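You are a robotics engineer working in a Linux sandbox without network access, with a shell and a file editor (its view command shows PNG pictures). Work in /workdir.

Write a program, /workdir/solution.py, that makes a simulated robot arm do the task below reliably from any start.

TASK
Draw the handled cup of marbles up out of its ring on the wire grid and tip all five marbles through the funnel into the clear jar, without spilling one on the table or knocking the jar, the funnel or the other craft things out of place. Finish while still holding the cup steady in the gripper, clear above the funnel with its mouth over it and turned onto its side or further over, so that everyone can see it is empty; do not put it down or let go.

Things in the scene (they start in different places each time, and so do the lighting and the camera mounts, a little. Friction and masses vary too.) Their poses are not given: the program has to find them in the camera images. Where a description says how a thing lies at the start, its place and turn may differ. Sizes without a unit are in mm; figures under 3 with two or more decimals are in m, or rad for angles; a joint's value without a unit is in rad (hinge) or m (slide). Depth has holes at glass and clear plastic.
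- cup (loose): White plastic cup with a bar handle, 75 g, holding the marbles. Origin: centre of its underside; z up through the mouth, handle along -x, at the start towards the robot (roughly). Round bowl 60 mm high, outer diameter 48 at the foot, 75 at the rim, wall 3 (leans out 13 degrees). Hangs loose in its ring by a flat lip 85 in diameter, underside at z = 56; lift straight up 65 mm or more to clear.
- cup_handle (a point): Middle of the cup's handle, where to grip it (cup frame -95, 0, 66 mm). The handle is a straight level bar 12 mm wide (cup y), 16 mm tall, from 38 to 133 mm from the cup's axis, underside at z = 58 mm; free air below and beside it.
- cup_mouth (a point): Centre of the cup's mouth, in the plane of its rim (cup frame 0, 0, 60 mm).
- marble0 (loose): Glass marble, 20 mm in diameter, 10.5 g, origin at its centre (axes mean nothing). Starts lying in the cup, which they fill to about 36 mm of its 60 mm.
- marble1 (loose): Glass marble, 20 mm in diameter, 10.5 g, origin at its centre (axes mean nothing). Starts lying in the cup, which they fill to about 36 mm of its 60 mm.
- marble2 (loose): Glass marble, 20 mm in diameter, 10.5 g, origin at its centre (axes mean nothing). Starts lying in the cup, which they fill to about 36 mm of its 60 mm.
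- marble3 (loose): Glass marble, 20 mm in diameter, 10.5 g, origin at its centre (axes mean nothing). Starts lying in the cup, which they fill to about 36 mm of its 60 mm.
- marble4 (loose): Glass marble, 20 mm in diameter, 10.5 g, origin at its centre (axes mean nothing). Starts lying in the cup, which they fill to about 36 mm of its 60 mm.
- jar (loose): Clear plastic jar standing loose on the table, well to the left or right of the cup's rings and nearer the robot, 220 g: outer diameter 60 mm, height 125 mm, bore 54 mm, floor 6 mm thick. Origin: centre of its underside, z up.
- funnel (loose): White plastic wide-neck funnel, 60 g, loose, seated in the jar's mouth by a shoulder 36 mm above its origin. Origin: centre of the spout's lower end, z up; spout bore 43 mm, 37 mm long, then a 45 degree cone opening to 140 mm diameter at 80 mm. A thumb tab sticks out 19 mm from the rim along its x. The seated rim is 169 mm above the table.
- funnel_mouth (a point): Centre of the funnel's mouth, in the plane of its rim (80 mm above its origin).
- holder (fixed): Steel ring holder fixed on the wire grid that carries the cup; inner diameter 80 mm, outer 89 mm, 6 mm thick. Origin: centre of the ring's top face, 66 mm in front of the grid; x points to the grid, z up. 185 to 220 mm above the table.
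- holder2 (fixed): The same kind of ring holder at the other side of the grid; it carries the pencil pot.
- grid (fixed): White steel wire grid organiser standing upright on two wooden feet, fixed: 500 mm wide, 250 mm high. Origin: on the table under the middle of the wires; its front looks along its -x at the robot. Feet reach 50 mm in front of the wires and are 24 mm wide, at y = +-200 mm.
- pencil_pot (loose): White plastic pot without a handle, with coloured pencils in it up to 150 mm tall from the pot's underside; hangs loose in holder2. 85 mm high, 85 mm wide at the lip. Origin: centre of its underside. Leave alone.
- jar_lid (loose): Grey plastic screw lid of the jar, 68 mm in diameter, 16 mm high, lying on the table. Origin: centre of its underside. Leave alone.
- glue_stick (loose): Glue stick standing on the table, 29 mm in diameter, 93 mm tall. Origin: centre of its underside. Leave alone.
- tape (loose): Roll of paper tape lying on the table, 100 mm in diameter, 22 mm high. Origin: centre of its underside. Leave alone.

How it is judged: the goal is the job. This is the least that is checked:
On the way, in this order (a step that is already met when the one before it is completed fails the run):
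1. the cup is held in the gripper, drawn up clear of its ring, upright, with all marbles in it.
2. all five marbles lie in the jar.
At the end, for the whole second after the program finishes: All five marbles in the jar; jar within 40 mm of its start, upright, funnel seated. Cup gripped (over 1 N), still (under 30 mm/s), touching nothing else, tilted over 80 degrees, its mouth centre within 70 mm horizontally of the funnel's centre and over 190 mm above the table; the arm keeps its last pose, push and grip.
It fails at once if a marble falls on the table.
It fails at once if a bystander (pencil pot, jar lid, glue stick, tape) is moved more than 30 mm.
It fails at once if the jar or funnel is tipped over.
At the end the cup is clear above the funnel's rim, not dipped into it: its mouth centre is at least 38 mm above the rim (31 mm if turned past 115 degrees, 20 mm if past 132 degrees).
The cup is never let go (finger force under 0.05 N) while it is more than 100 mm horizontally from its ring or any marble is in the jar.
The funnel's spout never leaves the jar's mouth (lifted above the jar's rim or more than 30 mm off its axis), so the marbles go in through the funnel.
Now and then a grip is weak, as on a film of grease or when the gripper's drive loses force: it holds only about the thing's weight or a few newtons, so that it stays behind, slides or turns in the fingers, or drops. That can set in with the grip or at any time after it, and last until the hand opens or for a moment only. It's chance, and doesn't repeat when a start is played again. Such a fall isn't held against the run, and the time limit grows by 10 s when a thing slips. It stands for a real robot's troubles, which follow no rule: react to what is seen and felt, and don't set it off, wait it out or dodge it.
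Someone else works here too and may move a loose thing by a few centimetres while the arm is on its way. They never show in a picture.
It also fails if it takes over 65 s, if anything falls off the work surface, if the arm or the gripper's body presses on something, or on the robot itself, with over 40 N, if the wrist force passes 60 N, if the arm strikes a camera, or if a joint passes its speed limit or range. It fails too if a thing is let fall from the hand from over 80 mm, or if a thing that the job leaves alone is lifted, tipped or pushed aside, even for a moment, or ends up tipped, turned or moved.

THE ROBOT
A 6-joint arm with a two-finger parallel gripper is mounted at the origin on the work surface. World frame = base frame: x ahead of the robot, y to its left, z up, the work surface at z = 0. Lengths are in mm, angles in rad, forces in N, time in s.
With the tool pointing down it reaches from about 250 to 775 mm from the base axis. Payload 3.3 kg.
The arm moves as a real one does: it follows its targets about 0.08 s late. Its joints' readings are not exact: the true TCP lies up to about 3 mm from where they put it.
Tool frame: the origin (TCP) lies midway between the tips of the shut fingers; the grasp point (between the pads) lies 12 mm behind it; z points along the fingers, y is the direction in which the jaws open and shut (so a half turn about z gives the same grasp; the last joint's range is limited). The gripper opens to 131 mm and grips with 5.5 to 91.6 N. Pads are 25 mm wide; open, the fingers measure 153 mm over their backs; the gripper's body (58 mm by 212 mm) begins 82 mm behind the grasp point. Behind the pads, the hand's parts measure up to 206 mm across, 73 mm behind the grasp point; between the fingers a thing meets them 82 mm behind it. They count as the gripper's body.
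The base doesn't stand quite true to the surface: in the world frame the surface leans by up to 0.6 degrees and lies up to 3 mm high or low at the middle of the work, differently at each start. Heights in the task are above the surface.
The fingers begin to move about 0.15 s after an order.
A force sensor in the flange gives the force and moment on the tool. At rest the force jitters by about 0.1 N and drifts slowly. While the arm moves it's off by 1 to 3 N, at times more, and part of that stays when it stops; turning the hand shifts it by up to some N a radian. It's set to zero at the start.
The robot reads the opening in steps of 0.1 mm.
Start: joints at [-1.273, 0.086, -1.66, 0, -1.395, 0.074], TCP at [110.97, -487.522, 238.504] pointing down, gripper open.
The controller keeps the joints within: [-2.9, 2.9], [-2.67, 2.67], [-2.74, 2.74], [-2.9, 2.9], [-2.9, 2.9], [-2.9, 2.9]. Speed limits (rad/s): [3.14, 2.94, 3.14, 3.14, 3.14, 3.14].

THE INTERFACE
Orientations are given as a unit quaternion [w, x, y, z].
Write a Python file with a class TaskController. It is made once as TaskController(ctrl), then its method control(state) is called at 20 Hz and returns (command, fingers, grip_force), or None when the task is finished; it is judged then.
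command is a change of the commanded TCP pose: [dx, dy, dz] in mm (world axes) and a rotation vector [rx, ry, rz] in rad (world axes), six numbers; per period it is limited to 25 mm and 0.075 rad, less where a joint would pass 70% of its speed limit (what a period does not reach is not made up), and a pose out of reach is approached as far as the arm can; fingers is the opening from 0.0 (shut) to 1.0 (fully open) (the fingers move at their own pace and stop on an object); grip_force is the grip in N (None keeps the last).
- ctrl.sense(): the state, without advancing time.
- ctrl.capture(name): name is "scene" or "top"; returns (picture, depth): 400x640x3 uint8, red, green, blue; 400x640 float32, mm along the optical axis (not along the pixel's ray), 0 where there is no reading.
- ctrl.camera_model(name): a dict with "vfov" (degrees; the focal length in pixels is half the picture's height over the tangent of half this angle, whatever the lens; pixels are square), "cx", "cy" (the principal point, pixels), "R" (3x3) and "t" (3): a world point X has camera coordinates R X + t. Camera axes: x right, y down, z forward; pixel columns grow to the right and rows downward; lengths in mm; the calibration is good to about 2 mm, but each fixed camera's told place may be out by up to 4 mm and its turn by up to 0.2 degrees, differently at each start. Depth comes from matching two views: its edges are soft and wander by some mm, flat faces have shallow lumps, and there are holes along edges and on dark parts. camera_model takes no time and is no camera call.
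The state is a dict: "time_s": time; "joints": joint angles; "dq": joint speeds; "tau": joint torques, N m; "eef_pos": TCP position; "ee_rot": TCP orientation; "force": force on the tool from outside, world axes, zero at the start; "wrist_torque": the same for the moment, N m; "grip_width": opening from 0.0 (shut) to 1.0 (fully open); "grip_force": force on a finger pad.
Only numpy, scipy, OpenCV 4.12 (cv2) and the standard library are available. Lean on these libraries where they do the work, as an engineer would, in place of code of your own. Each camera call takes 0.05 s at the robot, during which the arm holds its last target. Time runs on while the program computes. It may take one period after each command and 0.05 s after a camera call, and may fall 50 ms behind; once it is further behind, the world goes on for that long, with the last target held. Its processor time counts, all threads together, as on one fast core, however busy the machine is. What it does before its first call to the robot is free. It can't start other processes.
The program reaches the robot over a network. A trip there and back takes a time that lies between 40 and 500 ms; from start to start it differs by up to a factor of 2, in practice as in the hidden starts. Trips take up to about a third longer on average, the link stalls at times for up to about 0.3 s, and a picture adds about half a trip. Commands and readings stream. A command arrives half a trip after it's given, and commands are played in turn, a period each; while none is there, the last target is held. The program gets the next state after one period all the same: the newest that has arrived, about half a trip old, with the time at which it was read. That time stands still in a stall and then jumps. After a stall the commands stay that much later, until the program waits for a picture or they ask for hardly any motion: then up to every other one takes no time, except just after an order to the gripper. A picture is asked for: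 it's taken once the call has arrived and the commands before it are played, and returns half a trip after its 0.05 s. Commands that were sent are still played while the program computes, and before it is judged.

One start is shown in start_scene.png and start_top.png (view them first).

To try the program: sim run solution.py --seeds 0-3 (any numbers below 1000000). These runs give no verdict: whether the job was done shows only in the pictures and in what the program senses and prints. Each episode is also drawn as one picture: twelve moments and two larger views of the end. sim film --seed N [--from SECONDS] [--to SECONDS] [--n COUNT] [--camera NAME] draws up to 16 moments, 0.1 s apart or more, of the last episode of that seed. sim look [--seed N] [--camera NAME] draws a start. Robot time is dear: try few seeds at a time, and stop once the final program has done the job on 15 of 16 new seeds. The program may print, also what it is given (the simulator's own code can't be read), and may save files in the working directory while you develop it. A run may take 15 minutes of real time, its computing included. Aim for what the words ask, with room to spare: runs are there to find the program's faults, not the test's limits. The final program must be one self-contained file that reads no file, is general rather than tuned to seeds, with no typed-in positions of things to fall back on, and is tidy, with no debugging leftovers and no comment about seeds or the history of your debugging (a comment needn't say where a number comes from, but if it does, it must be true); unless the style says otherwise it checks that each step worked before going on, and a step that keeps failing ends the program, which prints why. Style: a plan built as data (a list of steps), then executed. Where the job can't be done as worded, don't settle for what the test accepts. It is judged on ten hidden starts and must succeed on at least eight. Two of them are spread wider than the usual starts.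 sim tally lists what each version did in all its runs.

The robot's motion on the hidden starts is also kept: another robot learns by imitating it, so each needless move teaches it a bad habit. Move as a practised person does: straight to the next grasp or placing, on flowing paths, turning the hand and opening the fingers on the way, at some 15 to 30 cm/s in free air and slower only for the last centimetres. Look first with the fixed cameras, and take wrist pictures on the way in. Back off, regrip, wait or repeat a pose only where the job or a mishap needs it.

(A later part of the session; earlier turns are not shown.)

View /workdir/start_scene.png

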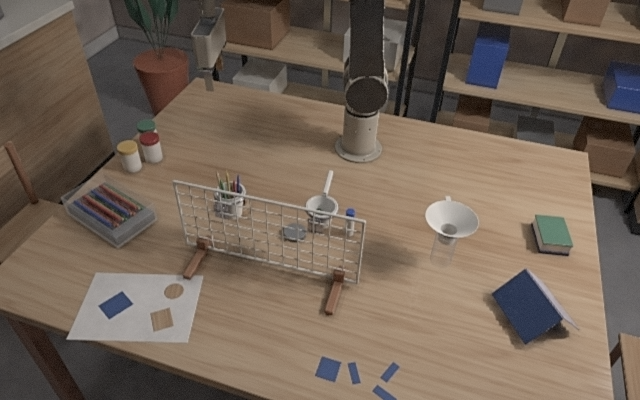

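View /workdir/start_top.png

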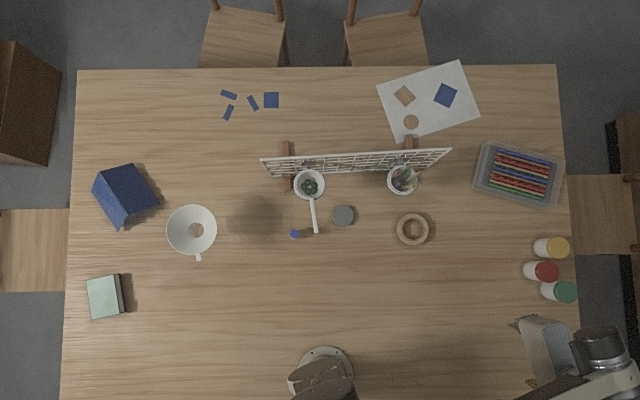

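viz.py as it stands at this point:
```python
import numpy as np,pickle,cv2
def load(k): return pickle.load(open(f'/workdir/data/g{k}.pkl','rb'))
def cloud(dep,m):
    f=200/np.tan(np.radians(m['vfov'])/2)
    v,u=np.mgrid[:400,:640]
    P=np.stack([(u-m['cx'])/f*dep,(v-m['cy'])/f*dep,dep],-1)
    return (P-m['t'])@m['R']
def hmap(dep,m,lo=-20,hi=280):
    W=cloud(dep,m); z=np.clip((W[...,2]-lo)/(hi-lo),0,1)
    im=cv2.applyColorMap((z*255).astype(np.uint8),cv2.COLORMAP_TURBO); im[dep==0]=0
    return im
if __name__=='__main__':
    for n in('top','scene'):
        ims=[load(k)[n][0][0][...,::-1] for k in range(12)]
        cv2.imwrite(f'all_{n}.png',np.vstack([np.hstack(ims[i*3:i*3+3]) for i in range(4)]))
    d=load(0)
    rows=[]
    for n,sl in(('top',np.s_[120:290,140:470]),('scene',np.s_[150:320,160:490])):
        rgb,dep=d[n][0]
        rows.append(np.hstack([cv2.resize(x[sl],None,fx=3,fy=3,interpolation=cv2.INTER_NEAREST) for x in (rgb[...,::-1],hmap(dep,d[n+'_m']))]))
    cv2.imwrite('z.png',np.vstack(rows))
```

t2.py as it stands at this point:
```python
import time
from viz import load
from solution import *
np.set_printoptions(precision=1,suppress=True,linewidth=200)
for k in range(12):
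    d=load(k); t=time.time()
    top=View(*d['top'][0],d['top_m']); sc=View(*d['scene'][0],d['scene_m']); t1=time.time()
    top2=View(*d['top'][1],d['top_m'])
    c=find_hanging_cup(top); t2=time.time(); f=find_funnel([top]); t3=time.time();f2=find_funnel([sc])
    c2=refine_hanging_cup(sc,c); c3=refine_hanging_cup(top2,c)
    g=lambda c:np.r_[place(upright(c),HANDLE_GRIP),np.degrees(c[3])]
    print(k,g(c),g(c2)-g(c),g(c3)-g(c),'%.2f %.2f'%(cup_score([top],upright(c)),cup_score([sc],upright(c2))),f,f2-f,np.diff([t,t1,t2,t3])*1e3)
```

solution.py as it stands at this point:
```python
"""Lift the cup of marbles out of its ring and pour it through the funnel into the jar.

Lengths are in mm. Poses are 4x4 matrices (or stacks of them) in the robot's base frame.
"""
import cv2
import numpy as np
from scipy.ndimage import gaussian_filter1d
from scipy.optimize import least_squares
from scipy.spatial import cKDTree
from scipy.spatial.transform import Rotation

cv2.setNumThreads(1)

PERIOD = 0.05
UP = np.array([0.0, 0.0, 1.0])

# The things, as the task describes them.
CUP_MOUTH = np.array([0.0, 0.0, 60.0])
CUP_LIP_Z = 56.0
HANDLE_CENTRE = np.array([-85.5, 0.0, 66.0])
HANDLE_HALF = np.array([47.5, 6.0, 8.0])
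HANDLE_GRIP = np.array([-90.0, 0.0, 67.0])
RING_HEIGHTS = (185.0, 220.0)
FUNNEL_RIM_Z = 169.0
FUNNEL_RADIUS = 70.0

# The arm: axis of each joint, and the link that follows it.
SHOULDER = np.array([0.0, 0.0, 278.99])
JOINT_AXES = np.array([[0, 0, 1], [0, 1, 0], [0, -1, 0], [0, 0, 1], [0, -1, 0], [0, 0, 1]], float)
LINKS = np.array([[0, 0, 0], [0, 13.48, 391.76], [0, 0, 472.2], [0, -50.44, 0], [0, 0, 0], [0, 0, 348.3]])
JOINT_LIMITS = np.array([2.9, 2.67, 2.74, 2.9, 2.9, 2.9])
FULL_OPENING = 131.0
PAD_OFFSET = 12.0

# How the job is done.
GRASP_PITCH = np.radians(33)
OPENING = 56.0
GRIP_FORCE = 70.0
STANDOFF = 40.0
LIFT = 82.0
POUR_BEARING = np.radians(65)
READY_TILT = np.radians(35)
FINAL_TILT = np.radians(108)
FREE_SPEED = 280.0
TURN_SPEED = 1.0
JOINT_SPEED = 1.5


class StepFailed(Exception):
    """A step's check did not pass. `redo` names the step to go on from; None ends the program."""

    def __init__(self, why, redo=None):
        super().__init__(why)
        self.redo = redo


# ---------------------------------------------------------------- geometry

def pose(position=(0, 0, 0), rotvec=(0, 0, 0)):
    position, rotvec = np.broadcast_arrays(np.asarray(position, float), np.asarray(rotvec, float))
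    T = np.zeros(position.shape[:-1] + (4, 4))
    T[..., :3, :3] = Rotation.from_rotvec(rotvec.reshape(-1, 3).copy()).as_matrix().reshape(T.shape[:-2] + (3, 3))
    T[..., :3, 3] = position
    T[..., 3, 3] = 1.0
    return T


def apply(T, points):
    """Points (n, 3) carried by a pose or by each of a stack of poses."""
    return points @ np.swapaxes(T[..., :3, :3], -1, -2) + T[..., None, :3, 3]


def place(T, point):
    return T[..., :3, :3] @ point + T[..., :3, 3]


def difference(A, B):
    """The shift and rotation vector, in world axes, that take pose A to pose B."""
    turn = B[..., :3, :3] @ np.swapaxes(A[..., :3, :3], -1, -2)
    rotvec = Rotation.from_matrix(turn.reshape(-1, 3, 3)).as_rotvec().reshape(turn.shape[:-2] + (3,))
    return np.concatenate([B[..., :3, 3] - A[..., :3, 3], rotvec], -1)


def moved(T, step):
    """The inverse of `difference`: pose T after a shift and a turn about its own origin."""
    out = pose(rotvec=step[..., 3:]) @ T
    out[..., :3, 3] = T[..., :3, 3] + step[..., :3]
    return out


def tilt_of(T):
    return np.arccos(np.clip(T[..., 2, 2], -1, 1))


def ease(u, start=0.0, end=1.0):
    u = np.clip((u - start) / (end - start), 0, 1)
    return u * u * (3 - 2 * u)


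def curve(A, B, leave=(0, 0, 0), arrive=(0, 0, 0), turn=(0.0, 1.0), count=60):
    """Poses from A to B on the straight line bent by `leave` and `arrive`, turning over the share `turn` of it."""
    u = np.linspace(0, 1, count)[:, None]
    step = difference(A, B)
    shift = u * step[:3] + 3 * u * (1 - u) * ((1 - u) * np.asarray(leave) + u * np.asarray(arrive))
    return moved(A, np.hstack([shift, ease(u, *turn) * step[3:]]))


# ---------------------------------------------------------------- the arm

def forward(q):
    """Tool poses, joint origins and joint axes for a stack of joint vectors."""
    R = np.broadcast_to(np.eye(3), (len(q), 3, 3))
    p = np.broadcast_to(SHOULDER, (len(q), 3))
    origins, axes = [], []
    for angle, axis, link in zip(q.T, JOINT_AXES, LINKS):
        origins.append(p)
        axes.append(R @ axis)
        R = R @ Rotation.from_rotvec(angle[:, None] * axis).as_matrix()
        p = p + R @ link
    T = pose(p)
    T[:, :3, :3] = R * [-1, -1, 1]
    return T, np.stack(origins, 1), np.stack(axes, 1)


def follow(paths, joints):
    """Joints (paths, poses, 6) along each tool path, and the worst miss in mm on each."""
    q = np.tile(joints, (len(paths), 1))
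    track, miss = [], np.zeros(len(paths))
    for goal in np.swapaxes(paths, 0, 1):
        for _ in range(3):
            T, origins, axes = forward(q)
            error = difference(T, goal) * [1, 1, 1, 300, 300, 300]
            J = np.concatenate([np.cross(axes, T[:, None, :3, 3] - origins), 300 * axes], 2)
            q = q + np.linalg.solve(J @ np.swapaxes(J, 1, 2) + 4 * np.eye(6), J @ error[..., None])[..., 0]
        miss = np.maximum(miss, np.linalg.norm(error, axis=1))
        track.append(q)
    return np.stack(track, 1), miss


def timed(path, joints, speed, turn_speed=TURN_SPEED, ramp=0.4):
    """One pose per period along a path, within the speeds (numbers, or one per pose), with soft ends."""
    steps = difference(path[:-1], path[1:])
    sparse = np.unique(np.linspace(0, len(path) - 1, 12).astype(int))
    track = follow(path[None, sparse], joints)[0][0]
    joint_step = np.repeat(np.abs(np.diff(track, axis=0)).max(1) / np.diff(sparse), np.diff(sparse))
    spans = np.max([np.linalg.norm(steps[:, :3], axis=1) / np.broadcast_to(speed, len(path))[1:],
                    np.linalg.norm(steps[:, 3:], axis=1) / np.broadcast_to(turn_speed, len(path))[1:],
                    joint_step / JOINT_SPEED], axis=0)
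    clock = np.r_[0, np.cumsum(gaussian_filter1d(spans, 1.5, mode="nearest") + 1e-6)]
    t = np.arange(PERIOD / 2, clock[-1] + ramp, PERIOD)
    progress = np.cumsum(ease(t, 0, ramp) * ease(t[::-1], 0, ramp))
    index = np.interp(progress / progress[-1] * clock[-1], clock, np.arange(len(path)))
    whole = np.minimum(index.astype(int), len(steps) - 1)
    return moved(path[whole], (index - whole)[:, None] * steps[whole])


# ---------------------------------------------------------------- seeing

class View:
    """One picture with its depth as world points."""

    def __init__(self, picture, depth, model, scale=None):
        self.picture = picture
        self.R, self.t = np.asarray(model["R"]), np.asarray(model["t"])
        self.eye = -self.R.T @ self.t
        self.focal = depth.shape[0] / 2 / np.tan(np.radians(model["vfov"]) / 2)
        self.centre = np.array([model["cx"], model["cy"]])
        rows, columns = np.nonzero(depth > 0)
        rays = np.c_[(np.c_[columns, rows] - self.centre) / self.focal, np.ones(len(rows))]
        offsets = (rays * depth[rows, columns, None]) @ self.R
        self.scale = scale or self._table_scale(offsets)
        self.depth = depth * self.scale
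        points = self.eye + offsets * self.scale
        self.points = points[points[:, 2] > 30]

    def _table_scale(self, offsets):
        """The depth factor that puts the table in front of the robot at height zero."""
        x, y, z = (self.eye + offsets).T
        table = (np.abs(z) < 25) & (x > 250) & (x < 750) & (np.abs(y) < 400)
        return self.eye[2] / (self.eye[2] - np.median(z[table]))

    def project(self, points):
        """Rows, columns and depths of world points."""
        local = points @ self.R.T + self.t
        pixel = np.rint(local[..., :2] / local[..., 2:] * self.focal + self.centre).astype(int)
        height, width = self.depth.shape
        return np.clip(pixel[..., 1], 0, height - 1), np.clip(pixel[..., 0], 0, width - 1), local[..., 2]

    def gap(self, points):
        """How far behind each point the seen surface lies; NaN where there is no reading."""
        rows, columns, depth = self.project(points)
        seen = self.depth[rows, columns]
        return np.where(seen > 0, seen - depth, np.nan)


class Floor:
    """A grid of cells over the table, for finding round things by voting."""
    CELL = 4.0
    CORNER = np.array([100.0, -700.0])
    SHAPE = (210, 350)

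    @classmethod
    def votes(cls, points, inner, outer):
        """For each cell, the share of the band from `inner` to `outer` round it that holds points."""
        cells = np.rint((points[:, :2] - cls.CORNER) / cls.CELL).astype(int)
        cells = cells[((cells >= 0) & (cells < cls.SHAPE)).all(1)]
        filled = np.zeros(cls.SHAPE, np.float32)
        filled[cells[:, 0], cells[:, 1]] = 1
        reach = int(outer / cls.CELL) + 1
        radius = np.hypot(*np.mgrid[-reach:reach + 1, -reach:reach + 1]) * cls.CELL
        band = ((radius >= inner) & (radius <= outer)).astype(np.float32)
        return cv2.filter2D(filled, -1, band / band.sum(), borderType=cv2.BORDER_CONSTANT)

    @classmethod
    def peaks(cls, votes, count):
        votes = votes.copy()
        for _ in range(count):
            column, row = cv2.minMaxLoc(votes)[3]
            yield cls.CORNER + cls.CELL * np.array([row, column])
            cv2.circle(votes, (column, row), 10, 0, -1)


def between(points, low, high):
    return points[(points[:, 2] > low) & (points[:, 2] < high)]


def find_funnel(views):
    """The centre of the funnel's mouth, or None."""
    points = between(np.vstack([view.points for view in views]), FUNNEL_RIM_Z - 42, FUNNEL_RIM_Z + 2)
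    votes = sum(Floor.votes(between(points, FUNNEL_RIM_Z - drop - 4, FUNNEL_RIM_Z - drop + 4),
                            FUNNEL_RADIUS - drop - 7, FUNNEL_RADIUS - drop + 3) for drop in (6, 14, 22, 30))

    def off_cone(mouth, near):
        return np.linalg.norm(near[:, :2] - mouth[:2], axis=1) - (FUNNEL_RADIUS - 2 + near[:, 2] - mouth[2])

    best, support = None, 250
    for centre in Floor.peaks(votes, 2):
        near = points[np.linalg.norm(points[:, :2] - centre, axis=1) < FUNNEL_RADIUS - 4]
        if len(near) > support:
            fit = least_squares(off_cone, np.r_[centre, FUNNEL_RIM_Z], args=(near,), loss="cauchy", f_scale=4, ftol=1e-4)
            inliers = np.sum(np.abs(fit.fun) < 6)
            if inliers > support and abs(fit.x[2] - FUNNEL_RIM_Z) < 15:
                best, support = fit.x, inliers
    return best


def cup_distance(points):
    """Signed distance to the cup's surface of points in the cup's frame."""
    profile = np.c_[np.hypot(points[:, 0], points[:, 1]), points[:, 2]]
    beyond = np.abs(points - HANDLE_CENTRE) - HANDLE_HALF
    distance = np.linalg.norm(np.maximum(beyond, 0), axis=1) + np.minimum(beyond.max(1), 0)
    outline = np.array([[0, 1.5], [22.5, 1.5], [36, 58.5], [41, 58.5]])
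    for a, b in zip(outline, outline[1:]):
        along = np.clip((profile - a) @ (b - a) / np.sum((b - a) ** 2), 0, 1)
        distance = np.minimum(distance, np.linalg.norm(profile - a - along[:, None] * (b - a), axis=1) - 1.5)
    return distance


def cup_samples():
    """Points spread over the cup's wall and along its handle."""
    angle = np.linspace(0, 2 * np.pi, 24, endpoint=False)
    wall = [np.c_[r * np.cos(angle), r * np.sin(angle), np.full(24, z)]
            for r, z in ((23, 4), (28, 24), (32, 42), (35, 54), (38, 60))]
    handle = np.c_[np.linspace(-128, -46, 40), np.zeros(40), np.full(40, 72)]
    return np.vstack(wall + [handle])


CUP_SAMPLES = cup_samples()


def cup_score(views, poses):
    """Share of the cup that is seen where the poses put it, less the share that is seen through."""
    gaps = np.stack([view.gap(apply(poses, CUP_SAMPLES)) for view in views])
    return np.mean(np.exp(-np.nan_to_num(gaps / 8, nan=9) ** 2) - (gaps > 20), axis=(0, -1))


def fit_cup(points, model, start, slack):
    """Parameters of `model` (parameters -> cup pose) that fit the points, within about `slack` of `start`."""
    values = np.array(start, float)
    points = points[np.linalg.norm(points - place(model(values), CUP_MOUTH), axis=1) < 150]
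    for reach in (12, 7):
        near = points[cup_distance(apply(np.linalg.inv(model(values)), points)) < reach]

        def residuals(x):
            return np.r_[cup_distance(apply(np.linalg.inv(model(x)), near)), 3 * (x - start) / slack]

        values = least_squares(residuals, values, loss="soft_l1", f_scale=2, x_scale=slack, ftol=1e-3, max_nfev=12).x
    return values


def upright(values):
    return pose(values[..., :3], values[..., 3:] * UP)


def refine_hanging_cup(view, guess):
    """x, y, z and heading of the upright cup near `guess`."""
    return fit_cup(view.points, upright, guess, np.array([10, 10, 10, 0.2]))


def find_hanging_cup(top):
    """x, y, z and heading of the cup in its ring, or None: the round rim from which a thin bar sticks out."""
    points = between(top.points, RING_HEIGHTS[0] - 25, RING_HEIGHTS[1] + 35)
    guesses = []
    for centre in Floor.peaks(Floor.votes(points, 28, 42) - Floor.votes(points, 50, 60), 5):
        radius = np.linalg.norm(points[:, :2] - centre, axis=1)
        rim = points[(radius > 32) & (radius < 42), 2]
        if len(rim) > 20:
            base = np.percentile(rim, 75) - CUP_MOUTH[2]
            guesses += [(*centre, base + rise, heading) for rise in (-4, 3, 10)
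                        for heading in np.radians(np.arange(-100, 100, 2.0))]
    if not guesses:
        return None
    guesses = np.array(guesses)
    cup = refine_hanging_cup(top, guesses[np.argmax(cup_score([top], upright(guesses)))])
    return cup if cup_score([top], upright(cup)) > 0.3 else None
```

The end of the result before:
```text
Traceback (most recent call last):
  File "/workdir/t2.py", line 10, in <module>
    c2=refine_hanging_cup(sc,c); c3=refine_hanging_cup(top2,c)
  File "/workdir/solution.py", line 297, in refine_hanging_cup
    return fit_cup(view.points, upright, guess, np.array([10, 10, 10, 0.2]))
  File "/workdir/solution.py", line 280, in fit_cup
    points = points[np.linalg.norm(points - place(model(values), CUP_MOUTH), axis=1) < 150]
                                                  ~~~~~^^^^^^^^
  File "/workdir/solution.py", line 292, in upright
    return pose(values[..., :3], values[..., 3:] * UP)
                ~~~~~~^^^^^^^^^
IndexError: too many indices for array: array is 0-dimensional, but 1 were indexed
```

```bash
cd /workdir; cat > t3.py <<'E'
from viz import load
from solution import *
np.set_printoptions(precision=1,suppress=True,linewidth=250,threshold=100000)
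d=load(0);top=View(*d['top'][0],d['top_m'])
import viz
z=viz.cloud(top.depth,d['top_m'])[...,2]*(top.depth>0)
print(z[138:203:2,331:366].astype(int))
points = between(top.points, 160,255)
print(list(Floor.peaks(Floor.votes(points, 28, 42) - Floor.votes(points, 50, 60), 5)))
E
python3 t3.py
```

```text
[[ 21  18  14  19  22  30  31  32  31   0   0   0   0   0   0   0   0 175 191 189 180 141 110   0   0   0   0 108   0   0  26  24  21  25  33]
 [  0   0   0   0   0   0   0  72  96 121 129 127   0   0   0   0 172 190 194 194 172   0   0   0   0   0   0   0   0   0   0   0   0   0   0]
 [ 16  16  18  17  25  51   0   0 168 185 189 192 193 194 195 200 192 191 199 192   0 189 184   0   0   0   0   0   0   0   0   0   0   0   0]
 [ 15  12  14  24   0   0 177 190 190 193 196 191 190 189 190 188 186 184 186 190 193 190 193 193 189 174   0   0   0  20  16  30   0   0  47]
 [ 20  15  29   0 153 180 191 191 189 190 185 184 178 178 177 180 173 177 177 177 178 180 184 185 192 194 188   0   0   0   0   9  14  19  25]
 [  9  15  56 134 183 195 195 188 187 179 177 166 170 167 166 168 160 158 164 166 165 173 174 181 187 193 196 198 190   0   0  38  26  20  20]
 [  3  35   0 168 191 191 193 183 178 166 164 160 157 157 157 149 149 151 153 155 162 159 164 170 177 177 187 194 195 191   0   0  45  17  16]
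 [  9  40   0 179 193 194 185 177 169 159 153   0   0   0   0   0 141 144 145 146 150 155 163 163 174 175 182 185 193 193 187 158   0  29   3]
 [  0   0   0 178 192 188 177 166 160 149   0   0   0   0   0   0   0   0   0   0   0   0   0 157 160 167 174 184 190 194 195 174   0  38   5]
 [ 35   0 161 183 175 173 173 167   0   0   0   0   0   0   0   0 137   0   0   0   0   0   0   0 159 166 176 181 189 193 191 167   0  26   3]
 [ 12   0   0 176 180 182 176   0   0   0   0   0   0   0 135 137 136   0   0   0   0   0   0 150 157 169 174 184 192 191 183   0   0   6   3]
 [  7  42   0 172 190 193 185 175   0   0   0   0   0   0   0   0   0   0   0   0   0   0   0   0 159 171 184 190 195 194 150   0  10   4   3]
 [  2  16  49   0 172 188 194 188 176 151 140   0   0   0   0   0   0   0   0   0   0   0   0   0 171 180 193 193 191 164   0  24   3  -2   6]
 [  1   3  10  50   0 167 190 191 194 181 162 158   0   0   0   0   0   0 134 144   0 157 173 181 185 191 193 187   0   0   0   4  -1   3   1]
 [  4   0   4   9   0   0   0 173 183 189 191 193 193 188   0 154 153 150 152 169 177 181 191 196 190 186   0   0   0  12  -3   2   2   2   0]
 [  3  -3  -4   0   3  12  44   0   0 137 171 187 192 192 190 190 187 189 194 198 206 203 196   0   0   0   0   7   0   0  -4   2   2   5  -2]
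 [  1   0   2   0  -3  -2  -1   5  14  36   0   0   0   0 160 167 162 166 175 193 201 206   0   0   0  13   2  -2   2   2   0  -1   3   2   7]
 [  1   3  -3  -5  -2   1  -4  -4   2  -3   1   6   6  15  19  16  18  23   0   0 195 202 201   0   0   0   3  -5   0   1  -1  -1  -8   3  -5]
 [  0   0   3   2  -3   0  -2   0   0   0   3   2   7  -3  -6   0   2  -5  12  91 170 203 206 191   0   0   0   1   0   1   1   2  -5   4   0]
 [  4   0  -3   0  -1  -2  -4  -7   0   4   1   4   3  -4   1  -1   1   1   4  39   0 196 209 201   0   0   1   0  -5  -6  -1  -4  -3  -1   0]
 [  6  -1   1   0   2  -1  -4  -2   0  -1   0  -3   2  -1  -2   5   3  -5  -1   7   0   0 199 206 196   0   0   2   2  -4  -5  -8   0   3  -4]
 [  0   2  -3  -6   1   0  -8   0  -3   0  -5  -4  -2   5   2  -4   3  -2  -6  -4  38   0 187 207 209 183   0  34   4  -1  -3  -1  -2  -5  -1]
 [  1   2   0   1  -2   3   4   0  -4  -6   0  -3   1  -3  -2  -7  -6  -2   2   5   7  44   0 182 205 209 192 130  41  10   1   4   0   0   1]
 [  4   3   0   1   1   4  -4  -2  -4   1  -4   0   0  -9  -4  -5   3  -3  -2   1   1   3   0 140 197 210 206 185   0   0   1   2   3   0  -3]
 [  0   1  -1  -1   0   4   0   0  -2   0  -5  -6  -5  -3  -3  -8   0  -3  -2  -4  -2   4  16  67 143 194 206 200 163   0   0  -2  -5  -2   1]
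 [  0   0  -6   0  -1  -3  -1   4   4  -1  -3   0   0  -6   0   0   0  -1  -1   1   2  -1  -2  43   0 190 207 206 181   0  43   5   0   1   3]
 [  0   0  -1   1   0  -4  -3   1   0   4  -2   0  -3  -1  -2   0   3   2   1  -2  -4  -3  -1  15   0 155 205 207 199 157  88  20   0   0  -2]
 [ -5   0   0   0   0   3   0   2   0   0   1   3  -4  -1   0  -2  -1  -4  -6  -4  -3   6   0   6   0 151 201 206 206 182 112  40   8   4  -5]
 [ -1   0  -3  -1   2   8   1   1  -2   1   4  -1  -3   1  -3  -4   1   0   1   2   1   0   2   2  27   0 171 204 210 207 169  85  15   3  -2]
 [ -3  -1   3   3   0   1   4   2   0   3   0   2  -2   0   1  -1  -3  -4   0   3   0   0  -1   0  13   0   0 189 207 208 180  98  28   3   2]
 [ -1   0  -2   2  -1  -1  -1   0   0   1  -3   0   1   5   3   1   0   1  -2   2   0   0   0   5   2  17   0   0 198 205 193   0   0  13   2]
 [ -2  -4  -5   2   1   2   0   0  -4   4  -1   2   0   0  -2   1   1   4   4   9   0   6   2   5   0   0  18   0   0   0   0  46  14   4  -1]
 [ -1  -2   3  -2  -6  -6  -5   0   0   1   3   0   0   0   4   2   1   5   4   0   0   6   3  -2  -3   4   1   0   0   2   8   1  -2   0  -2]]
[array([640., -80.]), array([656., 132.]), array([708., 108.]), array([ 692., -116.]), array([700., 160.])]
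```

```bash
cd /workdir; cat > t3.py <<'E'
from viz import load
from solution import *
np.set_printoptions(precision=2,suppress=True,linewidth=250,threshold=100000)
d=load(0);top=View(*d['top'][0],d['top_m'])
g=np.array([(640+a,-80+b,z,h) for a in(-4,0,4) for b in (-4,0,4) for z in range(125,145,3) for h in np.radians(np.arange(-40,40,2.))])
s=cup_score([top],upright(g));b=g[s.argmax()];print(b,s.max())
c=refine_hanging_cup(top,b);print(c,cup_score([top],upright(c)))
G=top.gap(apply(upright(c),CUP_SAMPLES));print(np.nan_to_num(G[:120],nan=99).reshape(5,24).astype(int),G[120:])
E
python3 t3.py
```

```text
[640.   -80.   134.     0.28] 0.5109287315433847
[641.04 -79.22 134.93   0.33] 0.20936732894629867
[[ 99  99  99  99  99 -37 -50 -57 -48 -53 -49  99  99 -30 -26  99  99  99  99  99  99  99  -2  99]
 [ -5  -5 -11  -8 -14 -25 -37 -32 -30 -33 -28 -29 -18 -23 -22 -12 -13 -10   0  -4  -5  -3   1   1]
 [ -1  99  -9  -8 -11  99 -16 -17 -16 -16  -2 -12  -6 -14  -8 -17 -10  -4  -1  -4   1   0   0  -3]
 [ -1  -5   0  -2  -2  13  -3  -5  -3  -4  -2   0  -6  -8  -3  -2  -3  -6  -5  -3   0  -1  -1   0]
 [  2   1   3   7  16  11   2   7   4   7   4   6  -8   4   7  -1  11   0   2   4   8   0   2   2]] [   nan    nan 110.2  128.01 127.77  37.83  53.02  95.55  95.31  30.78  49.89  49.65    nan  25.36  26.99  26.75  43.83  13.43  13.18  22.03  41.5   15.13  14.89  57.58    nan  23.54  35.07    nan    nan    nan    nan    nan    nan  15.95    nan
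    nan    nan  18.24    nan    nan]
```

```bash
cd /workdir; python3 - <<'E'
s=open('solution.py').read()
a=s.index('    """Signed distance to the cup'); b=s.index('    outline = ')
s=s[:a]+'''    """Distance of points in the cup's frame from its wall or from the ridge of its handle."""
    profile = np.c_[np.hypot(points[:, 0], points[:, 1]), points[:, 2]]
    distance = np.linalg.norm(points - np.clip(points, *HANDLE_RIDGE), axis=1)
'''+s[b:]
s=s.replace('''HANDLE_CENTRE = np.array([-85.5, 0.0, 66.0])
HANDLE_HALF = np.array([47.5, 6.0, 8.0])
''','''HANDLE_RIDGE = np.array([[-131.0, 0.0, 71.0], [-40.0, 0.0, 71.0]])
''').replace("* (b - a), axis=1) - 1.5)","* (b - a), axis=1))")
open('solution.py','w').write(s)
E
cat >> t2.py <<'E'
    row=[]
    for v,cc in((top,c),(sc,c2)):
        T=upright(cc); a=np.linspace(0,6.28,30)
        P=apply(T,np.vstack([np.c_[42.5*np.cos(a),42.5*np.sin(a),60+0*a],[[x,y,74] for x in range(-133,-40,10) for y in(-6,6)]]))
        L=P@v.R.T+v.t; uv=L[:,:2]/L[:,2:]*v.focal+v.centre; o=np.rint(uv.mean(0)-40).astype(int)
        im=cv2.resize(v.picture[o[1]:o[1]+80,o[0]:o[0]+80,::-1],None,fx=4,fy=4,interpolation=cv2.INTER_CUBIC)
        for p in uv: cv2.circle(im,tuple(np.rint((p-o+.5)*4-.5).astype(int).tolist()),1,(0,0,255),-1)
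        row.append(im)
    ims=globals().get('ims',[])+[np.hstack(row)]
cv2.imwrite('z.png',np.vstack([np.hstack(ims[i*3:i*3+3]) for i in range(4)]))
E
OMP_NUM_THREADS=1 python3 t2.py
```

View /workdir/z.png

```text
0 [ 554.3 -103.6  202.9   16.1] [-2.2  3.  -4.6 -1.3] [-0.5 -0.   0.4 -0.2] 0.56 0.26 [540.5 376.2 173.5] [-3.9  1.  -2.4] [227.  236.8  70.3]
1 [478.7 -52.8 213.7  -7.4] [ 4.4  2.4 -4.5 -0.5] [-0.8 -0.   0.5 -0.3] 0.61 0.38 [ 567.4 -272.5  170.3] [ 0.6  1.4 -0.1] [151.4 178.1  64.8]
2 [510.2 -40.7 223.3  -9.8] [ 9.6 -5.4 -1.1  0.7] [-1.4 -0.5 -0.   0.2] 0.58 0.44 [ 553.1 -365.5  168. ] [ 5.7 -5.2 -0.6] [ 93.  176.2  70.9]
3 [475.7 -91.9 218.2  10. ] [-11.1  -4.2  -2.9  -0.1] [ 0.6  0.1  0.2 -0.2] 0.62 0.37 [474.8 259.2 172.2] [-17.4   0.4   0.8] [ 68.1 122.9  60.6]
4 [484.4 -51.8 223.2  14.4] [-1.7 -0.9 -2.3 -0.4] [ 0.7  0.3  0.2 -0.4] 0.57 0.40 [364.6 322.2 169.1] [-9.7 -0.1  2.4] [125.8 139.1  61.2]
5 [520.3 167.4 211.6  -7.5] [ 1.  -2.3 -1.8  1.3] [ 0.6 -0.  -0.   0.1] 0.62 0.44 [ 469.7 -260.5  167.2] [ 1.8 -4.6 -2.1] [280.8 223.4  66.2]
6 [ 509.8 -124.5  197.1   17.5] [-3.8  0.9 -3.   0.9] [-0.1 -0.   0.2 -0.6] 0.59 0.24 [366.7 365.7 172.9] [-3.3  3.2 -1.6] [1264.9  352.    58.3]
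7 [552.7 133.2 218.8 -17.9] [ 3.3  2.7 -1.8 -1.1] [ 0.7  0.1  0.5 -0.7] 0.65 0.42 [487.  251.  169.8] [ 0.5 -0.5  0.2] [ 89.9 127.2  61.7]
8 [528.5 121.6 211.2  -6.9] [ 3.1  2.2 -2.8 -0.6] [-0.5 -0.  -0.5 -0.5] 0.59 0.40 [326.8 374.4 171.3] [ 0.8 -2.5 -5.1] [842.7 732.2  56.8]
9 [545.9 167.2 224.3  -4.6] [-3.6  4.5 -1.4 -1.4] [-0.3  0.5 -0.  -0.1] 0.61 0.46 [376.3 231.7 169. ] [-8.   0.   1.2] [ 96.8 192.6  69.3]
10 [538.4 -87.6 218.5 -17.1] [ 5.1  5.3 -1.5 -0.5] [-0.5 -0.5 -0.1  1.1] 0.58 0.43 [449.3 299.7 172.5] [-3.7  5.1 -2.1] [124.1 206.8  96. ]
11 [544.8  36.7 198.1   2.8] [ 7.8 -0.5 -2.  -0.3] [ 0.7  0.5  0.1 -0.1] 0.58 0.38 [533.4 178.6 169.5] [ 3.5 -3.6  0.1] [ 97.3 138.7  66.1]
```

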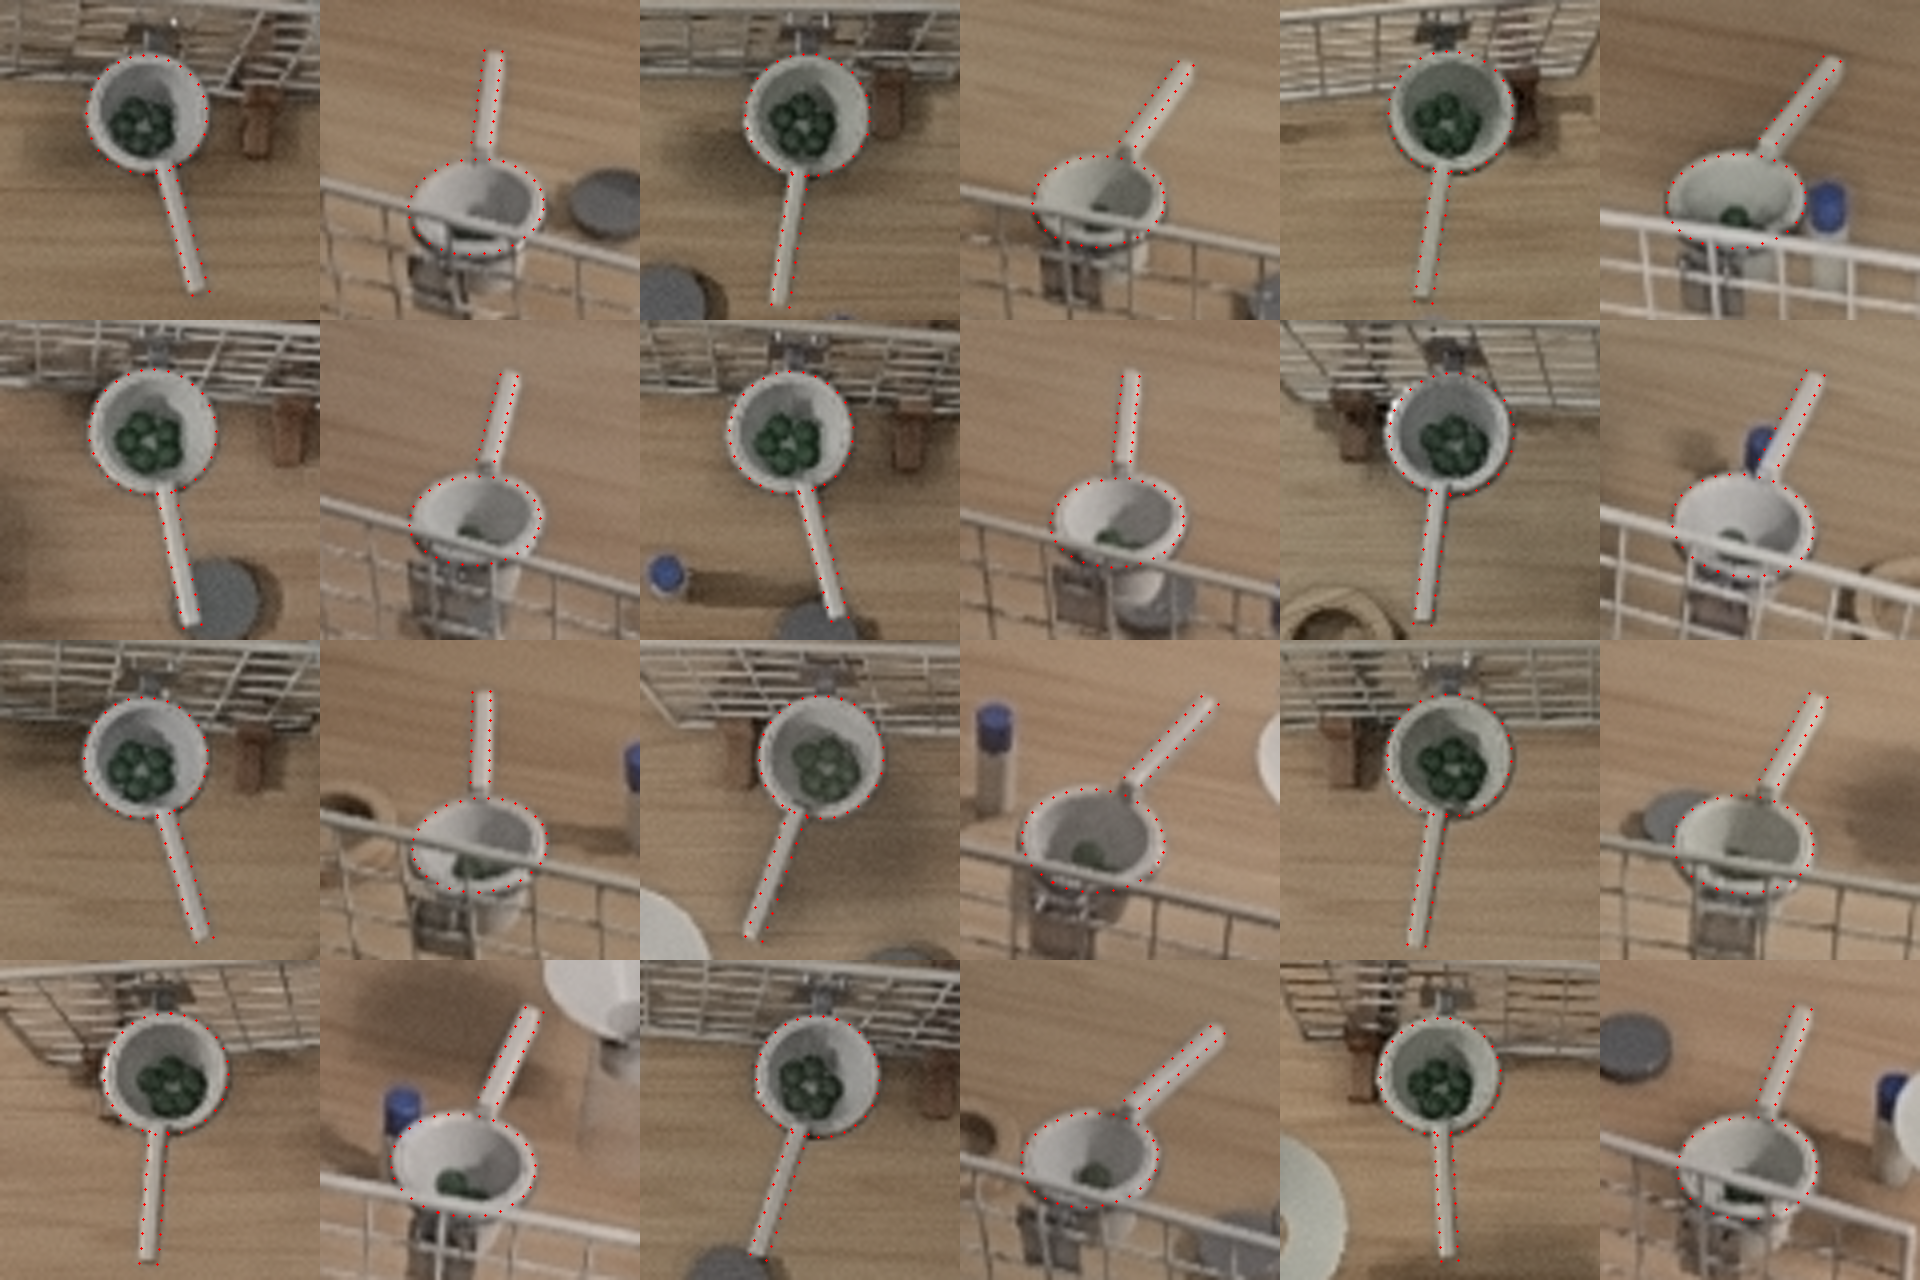

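```bash
cd /workdir; python3 - <<'E'
s=open('solution.py').read()
a=s.index('class View:'); b=s.index('    def project(')
s=s[:a]+'''class View:
    """One picture, with whatever stands on the table as world points. `shift` corrects the camera's place."""

    def __init__(self, picture, depth, model, shift):
        self.picture, self.depth = picture, depth
        self.R = np.asarray(model["R"])
        self.t = np.asarray(model["t"]) - self.R @ shift
        self.eye = -self.R.T @ self.t
        self.focal = depth.shape[0] / 2 / np.tan(np.radians(model["vfov"]) / 2)
        self.centre = np.array([model["cx"], model["cy"]])
        right = (np.arange(depth.shape[1]) - self.centre[0]) / self.focal
        down = (np.arange(depth.shape[0]) - self.centre[1]) / self.focal
        x, y, z = (depth * np.float32(down * b + c)[:, None] + depth * np.float32(right * a) + np.float32(origin)
                   for origin, (a, b, c) in zip(self.eye, self.R.T))
        work = (depth > 0) & (x > 150) & (x < 900) & (np.abs(y) < 700)
        self.table_heights = z[work & (np.abs(z) < 20) & (np.abs(y) < 400)][::20]
        standing = work & (z > 40)
        self.points = np.c_[x[standing], y[standing], z[standing]].astype(float)

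'''+s[b:]
s=s.replace("Floor.votes(points, 50, 60), 5)","Floor.votes(points, 50, 60), 4)").replace("for rise in (-4, 3, 10)","for rise in (0, 7)").replace("np.arange(-100, 100, 2.0)","np.arange(-90, 90, 2.5)")
s+='''

def held(tool, grip, values):
    """The cup's pose after it has turned and slid between the pads from where `grip` has it in the tool's frame."""
    slip = pose(values[..., :3] + HANDLE_GRIP, values[..., 3:] * [0, 1, 0]) @ pose(-HANDLE_GRIP)
    return tool @ grip @ slip


def find_held_cup(views, tool, grip):
    """The cup's pose in the fingers, or None."""
    guesses = np.array([(slide, 0, 0, droop) for slide in (0, 12, 24, 36)
                        for droop in np.radians(np.arange(-15, 100, 5.0))])
    guess = guesses[np.argmax(cup_score(views, held(tool, grip, guesses)))]
    points = np.vstack([view.points for view in views])
    points = points[np.linalg.norm(points - place(tool @ grip, HANDLE_GRIP), axis=1) > 25]
    cup = held(tool, grip, fit_cup(points, lambda x: held(tool, grip, x), guess, np.array([5, 3, 3, 0.1])))
    return cup if cup_score(views, cup) > 0.15 else None


# ---------------------------------------------------------------- planning

NOMINAL_GRIP = np.linalg.inv(pose(HANDLE_GRIP, [0, -GRASP_PITCH, 0]) @ pose(rotvec=[np.pi, 0, 0])
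                             @ pose([0, 0, PAD_OFFSET]))

# Balls (x, y, z, radius) that cover the hand, in the tool's frame, and the cup, in its own.
HAND_BALLS = np.array([[0, 0, -15, 22], [0, 0, -55, 35], [0, 0, -260, 55], [0, 0, -348, 75]]
                      + [[0, y, z, 40] for y in (-80, 0, 80) for z in (-115, -185)], float)
CUP_BALLS = np.array([[0, 0, 20, 30], [0, 0, 55, 43], [-65, 0, 66, 12]], float)


def obstacles(points, cup, funnel):
    """A search tree of the solid space under the seen points, without the funnel and the cup's handle."""
    local = apply(np.linalg.inv(cup), points)
    from_cup = np.hypot(local[:, 0], local[:, 1])
    handle = (from_cup > 46) & (from_cup < 150) & (local[:, 0] < 0) & (np.abs(local[:, 1]) < 18)
    keep = ~handle & (np.linalg.norm(points[:, :2] - funnel[:2], axis=1) > 98) & (points[:, 0] > 260) & (points[:, 2] < 320)
    # Pencils are too thin for the depth camera, so the pot, and the grid with it, count as tall as they can be.
    heights = np.where((points[:, 2] > 180) & (from_cup > 55), 300.0, points[:, 2])[keep]
    cells, index = np.unique(np.rint(points[keep, :2] / 12) @ [1, 1j], return_inverse=True)
    tops = np.zeros(len(cells))
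    np.maximum.at(tops, index, heights)
    solid = np.vstack([np.c_[12 * cells.real, 12 * cells.imag, tops - drop] for drop in range(0, 300, 20)])
    return cKDTree(solid[solid[:, 2] > 20])


def pouring(funnel, heading, side, tilt):
    """Cup poses at each tilt, tipped sideways and a little forwards, with the lip just above the funnel's middle."""
    tilt = np.asarray(tilt, float)[..., None]
    bearing = heading + side * POUR_BEARING
    spill = np.array([np.cos(bearing), np.sin(bearing), 0.0])
    height = 78 - 22 * ease(tilt, READY_TILT, np.radians(78)) + 5 * ease(tilt, np.radians(95), FINAL_TILT)
    return pose(funnel - 20 * spill + height * UP, tilt * np.cross(UP, spill)) @ pose(-CUP_MOUTH, heading * UP)


def carrying(cup, goal, swing, count=60):
    """Cup poses from `cup` to `goal`, swung towards the robot by `swing` and coming in from above."""
    mouth = pose(CUP_MOUTH)
    inward = -(cup[:3, 3] + goal[:3, 3]) * [1, 1, 0]
    inward *= swing / np.linalg.norm(inward)
    path = curve(cup @ mouth, goal @ mouth, inward + 25 * UP, 0.5 * inward + 25 * UP, (0.1, 1.0), count)
    return path @ pose(-CUP_MOUTH)


def plan_pour(cup, grip, joints, funnel, solid):
    """Heading, side and swing for the shortest carry and pour that keep clear of things and of the arm's limits."""
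    radial = np.arctan2(funnel[1], funnel[0])
    options = [(radial + turn, side, swing) for turn in np.radians(np.arange(-60, 61, 20))
               for side in (-1, 1) for swing in (20, 90, 170)]
    tilts = np.linspace(READY_TILT, FINAL_TILT, 5)
    pours = [pouring(funnel, heading, side, tilts) for heading, side, _ in options]
    cups = np.array([np.concatenate([carrying(cup, pour[0], swing, 9)[:-1], pour])
                     for pour, (_, _, swing) in zip(pours, options)])
    tools = cups @ np.linalg.inv(grip)
    track, miss = follow(tools, joints)
    origins = forward(track.reshape(-1, 6))[1].reshape(track.shape + (3,))
    elbow, wrist = origins[..., 2:3, :], origins[..., 3:4, :] + (origins[..., 4:5, :] - origins[..., 3:4, :]) * 0
    balls = np.concatenate([apply(tools, HAND_BALLS[:, :3]), wrist, apply(cups, CUP_BALLS[:, :3])], -2)
    radii = np.r_[HAND_BALLS[:, 3], 75, CUP_BALLS[:, 3]]
    hand = np.arange(len(radii)) < len(radii) - len(CUP_BALLS)
    to_things = solid.query(balls, distance_upper_bound=120)[0]
    to_base = np.hypot(balls[..., 0], balls[..., 1]) - 110
    to_funnel = np.hypot(np.maximum(np.linalg.norm(balls[..., :2] - funnel[:2], axis=-1) - 90, 0),
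                         np.maximum(balls[..., 2] - funnel[2], 0))
    clearance = np.min([to_things, to_base, balls[..., 2], np.where(hand, to_funnel, np.inf)], axis=0) - radii
    cost = (np.linalg.norm(np.diff(track, axis=1), axis=2).sum(1)
            + np.linalg.norm(np.diff(cups[..., :3, 3], axis=1), axis=2).sum(1) / 300
            + np.sum((np.maximum(35 - clearance.min(2), 0) / 15) ** 2, axis=1)
            + 20 * np.maximum(np.abs(track) - (JOINT_LIMITS - 0.25), 0).max(1).sum(1)
            + 10 * np.maximum(0.45 - np.abs(track[..., 4]), 0).max(1) + np.maximum(miss - 2, 0))
    best = np.argmin(cost)
    DEBUG(opt=options[best], cost=cost[best], clear=clearance[best].min(1), q=track[best])
    return options[best]


def DEBUG(**k):
    pass


# ---------------------------------------------------------------- doing

PLAN = [
    {"step": "survey", "tries": 3},
    {"step": "reach", "tries": 5},
    {"step": "grasp", "tries": 5},
    {"step": "lift", "tries": 5},
    {"step": "carry", "tries": 3},
    {"step": "pour", "tries": 3},
    {"step": "confirm", "tries": 3},
]


class TaskController:
    def __init__(self, ctrl):
        self.ctrl = ctrl
        self.state = None
        self.target = None
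        self.opening = FULL_OPENING
        self.shifts = {"top": np.zeros(3), "scene": np.zeros(3)}
        self.commands = self.execute(PLAN)

    def control(self, state):
        self.state = state
        return next(self.commands, None)

    def execute(self, plan):
        names = [entry["step"] for entry in plan]
        failures = dict.fromkeys(names, 0)
        self.target = self.tool()
        index = 0
        while index < len(plan):
            name = names[index]
            DEBUG(step=name, t=self.state["time_s"])
            try:
                yield from getattr(self, name)()
                index += 1
            except StepFailed as failure:
                failures[name] += 1
                print(f"{self.state['time_s']:.1f} s, {name}: {failure}")
                if failure.redo is None or failures[name] >= plan[index]["tries"]:
                    print(f"Giving up at step '{name}'.")
                    return
                index = names.index(failure.redo)
        print("Done.")

    def tool(self):
        return pose(self.state["eef_pos"], Rotation.from_quat(np.roll(self.state["ee_rot"], -1)).as_rotvec())

    def width(self):
        return self.state["grip_width"] * FULL_OPENING

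    def look(self, name):
        return View(*self.ctrl.capture(name), self.ctrl.camera_model(name), self.shifts[name])

    def send(self, target):
        command = difference(self.target, target)
        self.target = target
        return command, self.opening / FULL_OPENING, GRIP_FORCE

    def hold(self, seconds, until=lambda: False):
        for _ in range(round(seconds / PERIOD)):
            if until():
                return
            yield self.send(self.target)

    def move(self, path, speed=FREE_SPEED, turn_speed=TURN_SPEED, ramp=0.4):
        for target in timed(path, self.state["joints"], speed, turn_speed, ramp):
            yield self.send(target)

    def survey(self):
        yield from ()
        top, scene = self.look("top"), self.look("scene")
        self.hanging, self.funnel = find_hanging_cup(top), find_funnel([top])
        if self.hanging is None or self.funnel is None:
            raise StepFailed("the cup or the funnel was not found", "survey")
        from_scene = find_funnel([scene])
        if from_scene is not None and np.linalg.norm(self.funnel - from_scene) < 20:
            self.shifts["scene"] = self.funnel - from_scene
        self.solid = obstacles(top.points, upright(self.hanging), self.funnel)
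        DEBUG(hanging=self.hanging, funnel=self.funnel, shift=self.shifts["scene"], table=np.median(top.table_heights))

    def grasp_pose(self):
        return upright(self.hanging) @ np.linalg.inv(NOMINAL_GRIP)

    def reach(self):
        self.opening = OPENING
        goal = self.grasp_pose() @ pose([0, 0, -STANDOFF])
        yield from self.move(curve(self.target, goal, 50 * UP, -60 * goal[:3, 2], (0.0, 0.9)), ramp=0.5)
        top = self.look("top")
        cup = refine_hanging_cup(top, self.hanging)
        DEBUG(again=cup - self.hanging, score=cup_score([top], upright(cup)), funnel=find_funnel([top]))

    def grasp(self):
        yield from self.move(curve(self.target, self.grasp_pose(), count=10), 110, ramp=0.25)
        self.opening = 0.0
        yield from self.hold(2.0, lambda: self.state["grip_force"] > 0.6 * GRIP_FORCE)
        DEBUG(width=self.width(), force=self.state["grip_force"])

    def lift(self):
        yield from self.move(curve(self.target, pose(LIFT * UP) @ self.target, count=10), 130, ramp=0.35)
        top = self.look("top")
        cup = find_held_cup([top], self.target, NOMINAL_GRIP)
        DEBUG(held=None if cup is None else difference(self.target @ NOMINAL_GRIP, cup), score=cup_score([top], self.target @ NOMINAL_GRIP), funnel=find_funnel([top]))
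        self.grip = NOMINAL_GRIP

    def carry(self):
        cup = self.target @ self.grip
        self.heading, self.side, swing = plan_pour(cup, self.grip, self.state["joints"], self.funnel, self.solid)
        goal = pouring(self.funnel, self.heading, self.side, READY_TILT)
        yield from self.move(carrying(cup, goal, swing) @ np.linalg.inv(self.grip), 250, ramp=0.5)
        views = [self.look("top"), self.look("scene")]
        cup = find_held_cup(views, self.target, self.grip)
        funnel = find_funnel(views)
        DEBUG(held=None if cup is None else difference(self.target @ self.grip, cup), score=cup_score(views, self.target @ self.grip), funnel=funnel)
        if funnel is not None:
            self.funnel = funnel

    def pour(self):
        tilts = np.linspace(READY_TILT, FINAL_TILT, 74)
        path = pouring(self.funnel, self.heading, self.side, tilts) @ np.linalg.inv(self.grip)
        path = moved(path, (1 - ease(tilts, READY_TILT, np.radians(60)))[:, None] * difference(path[0], self.target))
        rate = np.interp(np.degrees(tilts), [50, 65, 92, 102], [0.8, 0.3, 0.3, 0.5])
        yield from self.move(path, 200, rate)

    def confirm(self):
        yield from self.hold(0.3)
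        views = [self.look("top"), self.look("scene")]
        cup = find_held_cup(views, self.target, self.grip)
        DEBUG(held=None if cup is None else difference(self.target @ self.grip, cup), score=cup_score(views, self.target @ self.grip), funnel=find_funnel(views))
'''
open('solution.py','w').write(s)
E
cat > t4.py <<'E'
import time
from viz import load
import solution
from solution import *
np.set_printoptions(precision=2,suppress=True,linewidth=200)
D={}
solution.DEBUG=lambda **k:D.update(k)
for k in range(12):
    d=load(k); t=time.process_time()
    top=View(*d['top'][0],d['top_m'],np.zeros(3)); sc=View(*d['scene'][0],d['scene_m'],np.zeros(3)); t1=time.process_time()
    c=find_hanging_cup(top); t2=time.process_time(); f=find_funnel([top]); t3=time.process_time();f2=find_funnel([sc])
    S=obstacles(top.points,upright(c),f)
    q0=d['st']['joints'];T0=forward(q0[None])[0][0]
    G=upright(c)@np.linalg.inv(NOMINAL_GRIP); P=G@pose([0,0,-40])
    path=np.concatenate([curve(T0,P,50*UP,-60*P[:3,2],(0,.9),20),[G,pose(LIFT*UP)@G]])
    tr,miss=follow(path[None],q0); t4=time.process_time()
    o=plan_pour(path[-1]@NOMINAL_GRIP,NOMINAL_GRIP,tr[0,-1],f,S); t5=time.process_time()
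    print(k,c,f,f2-f,(np.diff([t,t1,t2,t3,t4,t5])*1e3).round()); print('   grasp q',tr[0,-2],'head %.0f side %d swing %d cost %.1f'%(np.degrees(o[0]),o[1],o[2],D['cost']),D['clear'].round(),D['q'][-1])
E
OMP_NUM_THREADS=1 python3 t4.py
```

```text
0 [640.34 -78.59 137.42   0.28] [540.21 375.61 175.12] [-5.29  1.6  -5.97] [11. 84. 59. 89. 39.]
   grasp q [-0.31 -0.07 -2.    0.45 -0.78 -0.84] head 55 side 1 swing 170 cost 7.8 [ 13.  31.  79.  65.  63.  70.  84. 114.  86.  84.  75.  62.  51.] [ 1.21  0.58 -1.92 -1.45 -1.71  0.41]
1 [567.59 -64.32 148.63  -0.13] [ 567.05 -272.03  172.4 ] [ 1.38  1.3  -1.93] [11. 60. 56. 87. 41.]
   grasp q [ 0.03 -0.41 -2.29 -0.13 -0.69  0.23] head -26 side -1 swing 20 cost 8.6 [14. 17. 19. 25. 34. 35. 34. 36. 47. 44. 42. 42. 42.] [-1.06  0.79 -1.37  1.29 -2.03 -0.11]
2 [599.06 -56.02 155.41  -0.17] [ 553.17 -365.68  167.21] [ 5.02 -5.44 -0.35] [ 8. 66. 59. 91. 56.]
   grasp q [ 0.08 -0.31 -2.22 -0.22 -0.68  0.38] head -33 side -1 swing 20 cost 9.9 [  7.  15.  24.  44.  63.  85. 121. 103.  86.  84.  75.  62.  51.] [-1.17  0.85 -1.27  1.33 -2.02 -0.06]
3 [563.71 -76.09 154.4    0.17] [474.29 258.13 175.76] [-8.33  1.44  7.64] [  9.  89.  85. 147.  75.]
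   grasp q [-0.29 -0.34 -2.19  0.35 -0.8  -0.65] head 29 side 1 swing 90 cost 8.3 [16. 16. 42. 30. 35. 32. 32. 43. 59. 54. 51. 50. 51.] [ 1.21  0.65 -1.8  -1.08 -1.99  0.44]
4 [571.27 -29.31 157.83   0.25] [364.62 321.82 170.86] [-2.35  0.46  8.4 ] [15. 88. 52. 86. 53.]
   grasp q [-0.2  -0.34 -2.18  0.34 -0.8  -0.63] head 41 side 1 swing 20 cost 9.2 [10. 17. 42. 40. 35. 45. 67. 97. 86. 84. 75. 62. 51.] [ 1.51  0.58 -1.92 -0.99 -2.01  0.52]
5 [610.25 156.16 141.46  -0.13] [ 469.9  -261.25  163.86] [ 4.84 -1.96  4.22] [ 9. 91. 56. 74. 37.]
   grasp q [ 0.59 -0.13 -2.14 -0.55 -0.76  1.06] head -9 side 1 swing 170 cost 7.9 [17. 31. 56. 36. 32. 43. 63. 86. 86. 84. 75. 62. 51.] [ 0.27  0.45 -2.18 -1.28 -1.78  0.55]
6 [595.87 -97.45 128.92   0.31] [366.75 366.04 171.7 ] [0.97 2.62 4.67] [ 9. 65. 57. 76. 44.]
   grasp q [-0.41 -0.14 -2.07  0.51 -0.82 -1.  ] head 45 side 1 swing 20 cost 9.3 [  9.  24.  53.  37.  40.  47.  74. 103.  86.  84.  75.  62.  51.] [ 1.53  0.62 -1.85 -1.04 -2.    0.48]
7 [637.71 105.25 154.76  -0.31] [486.84 250.28 172.99] [ 3.04  0.21 -0.67] [ 9. 68. 59. 81. 39.]
   grasp q [ 0.53 -0.05 -2.04 -0.58 -0.84  1.17] head 7 side 1 swing 170 cost 7.4 [ 16.  14.  58. 123. 124. 120. 112. 101.  86.  84.  75.  62.  51.] [ 1.08  0.89 -1.38 -0.95 -2.23  0.37]
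8 [617.74 110.66 144.58  -0.12] [326.84 374.24 171.75] [ 1.48 -2.36 -5.04] [ 8. 76. 57. 86. 41.]
   grasp q [ 0.48 -0.17 -2.16 -0.48 -0.72  0.9 ] head 49 side 1 swing 170 cost 7.8 [ 11.  22.  69.  45.  40.  49.  70. 101.  86.  84.  75.  62.  51.] [ 1.63  0.6  -1.89 -1.01 -2.    0.5 ]
9 [635.97 160.28 155.63  -0.08] [376.32 232.04 167.19] [-7.95 -0.3   3.05] [  8.  63.  65. 122.  57.]
   grasp q [ 0.54 -0.1  -2.07 -0.49 -0.74  0.91] head 32 side 1 swing 170 cost 7.3 [16. 15. 71. 62. 51. 53. 63. 77. 86. 84. 75. 62. 51.] [ 1.41  0.54 -2.   -0.91 -2.02  0.58]
10 [ 623.51 -113.68  155.47   -0.3 ] [448.83 298.56 176.88] [-1.35  6.18 -4.61] [16. 73. 54. 86. 58.]
   grasp q [ 0.01 -0.21 -2.15 -0.27 -0.67  0.47] head 34 side 1 swing 170 cost 7.6 [ 17.  19.  53.  32.  34.  54.  87. 107.  86.  84.  75.  62.  51.] [ 1.3   0.64 -1.8  -1.08 -2.    0.44]
11 [634.73  41.2  130.91   0.05] [533.37 178.67 169.34] [ 0.22 -4.09 -3.38] [ 10.  83.  69. 110.  62.]
   grasp q [ 0.18 -0.19 -2.17 -0.13 -0.59  0.21] head 19 side 1 swing 170 cost 10.3 [ 7.  8. 44. 62. 72. 85. 82. 77. 69. 65. 62. 62. 51.] [ 1.01  0.69 -1.75 -1.11 -1.98  0.42]
```

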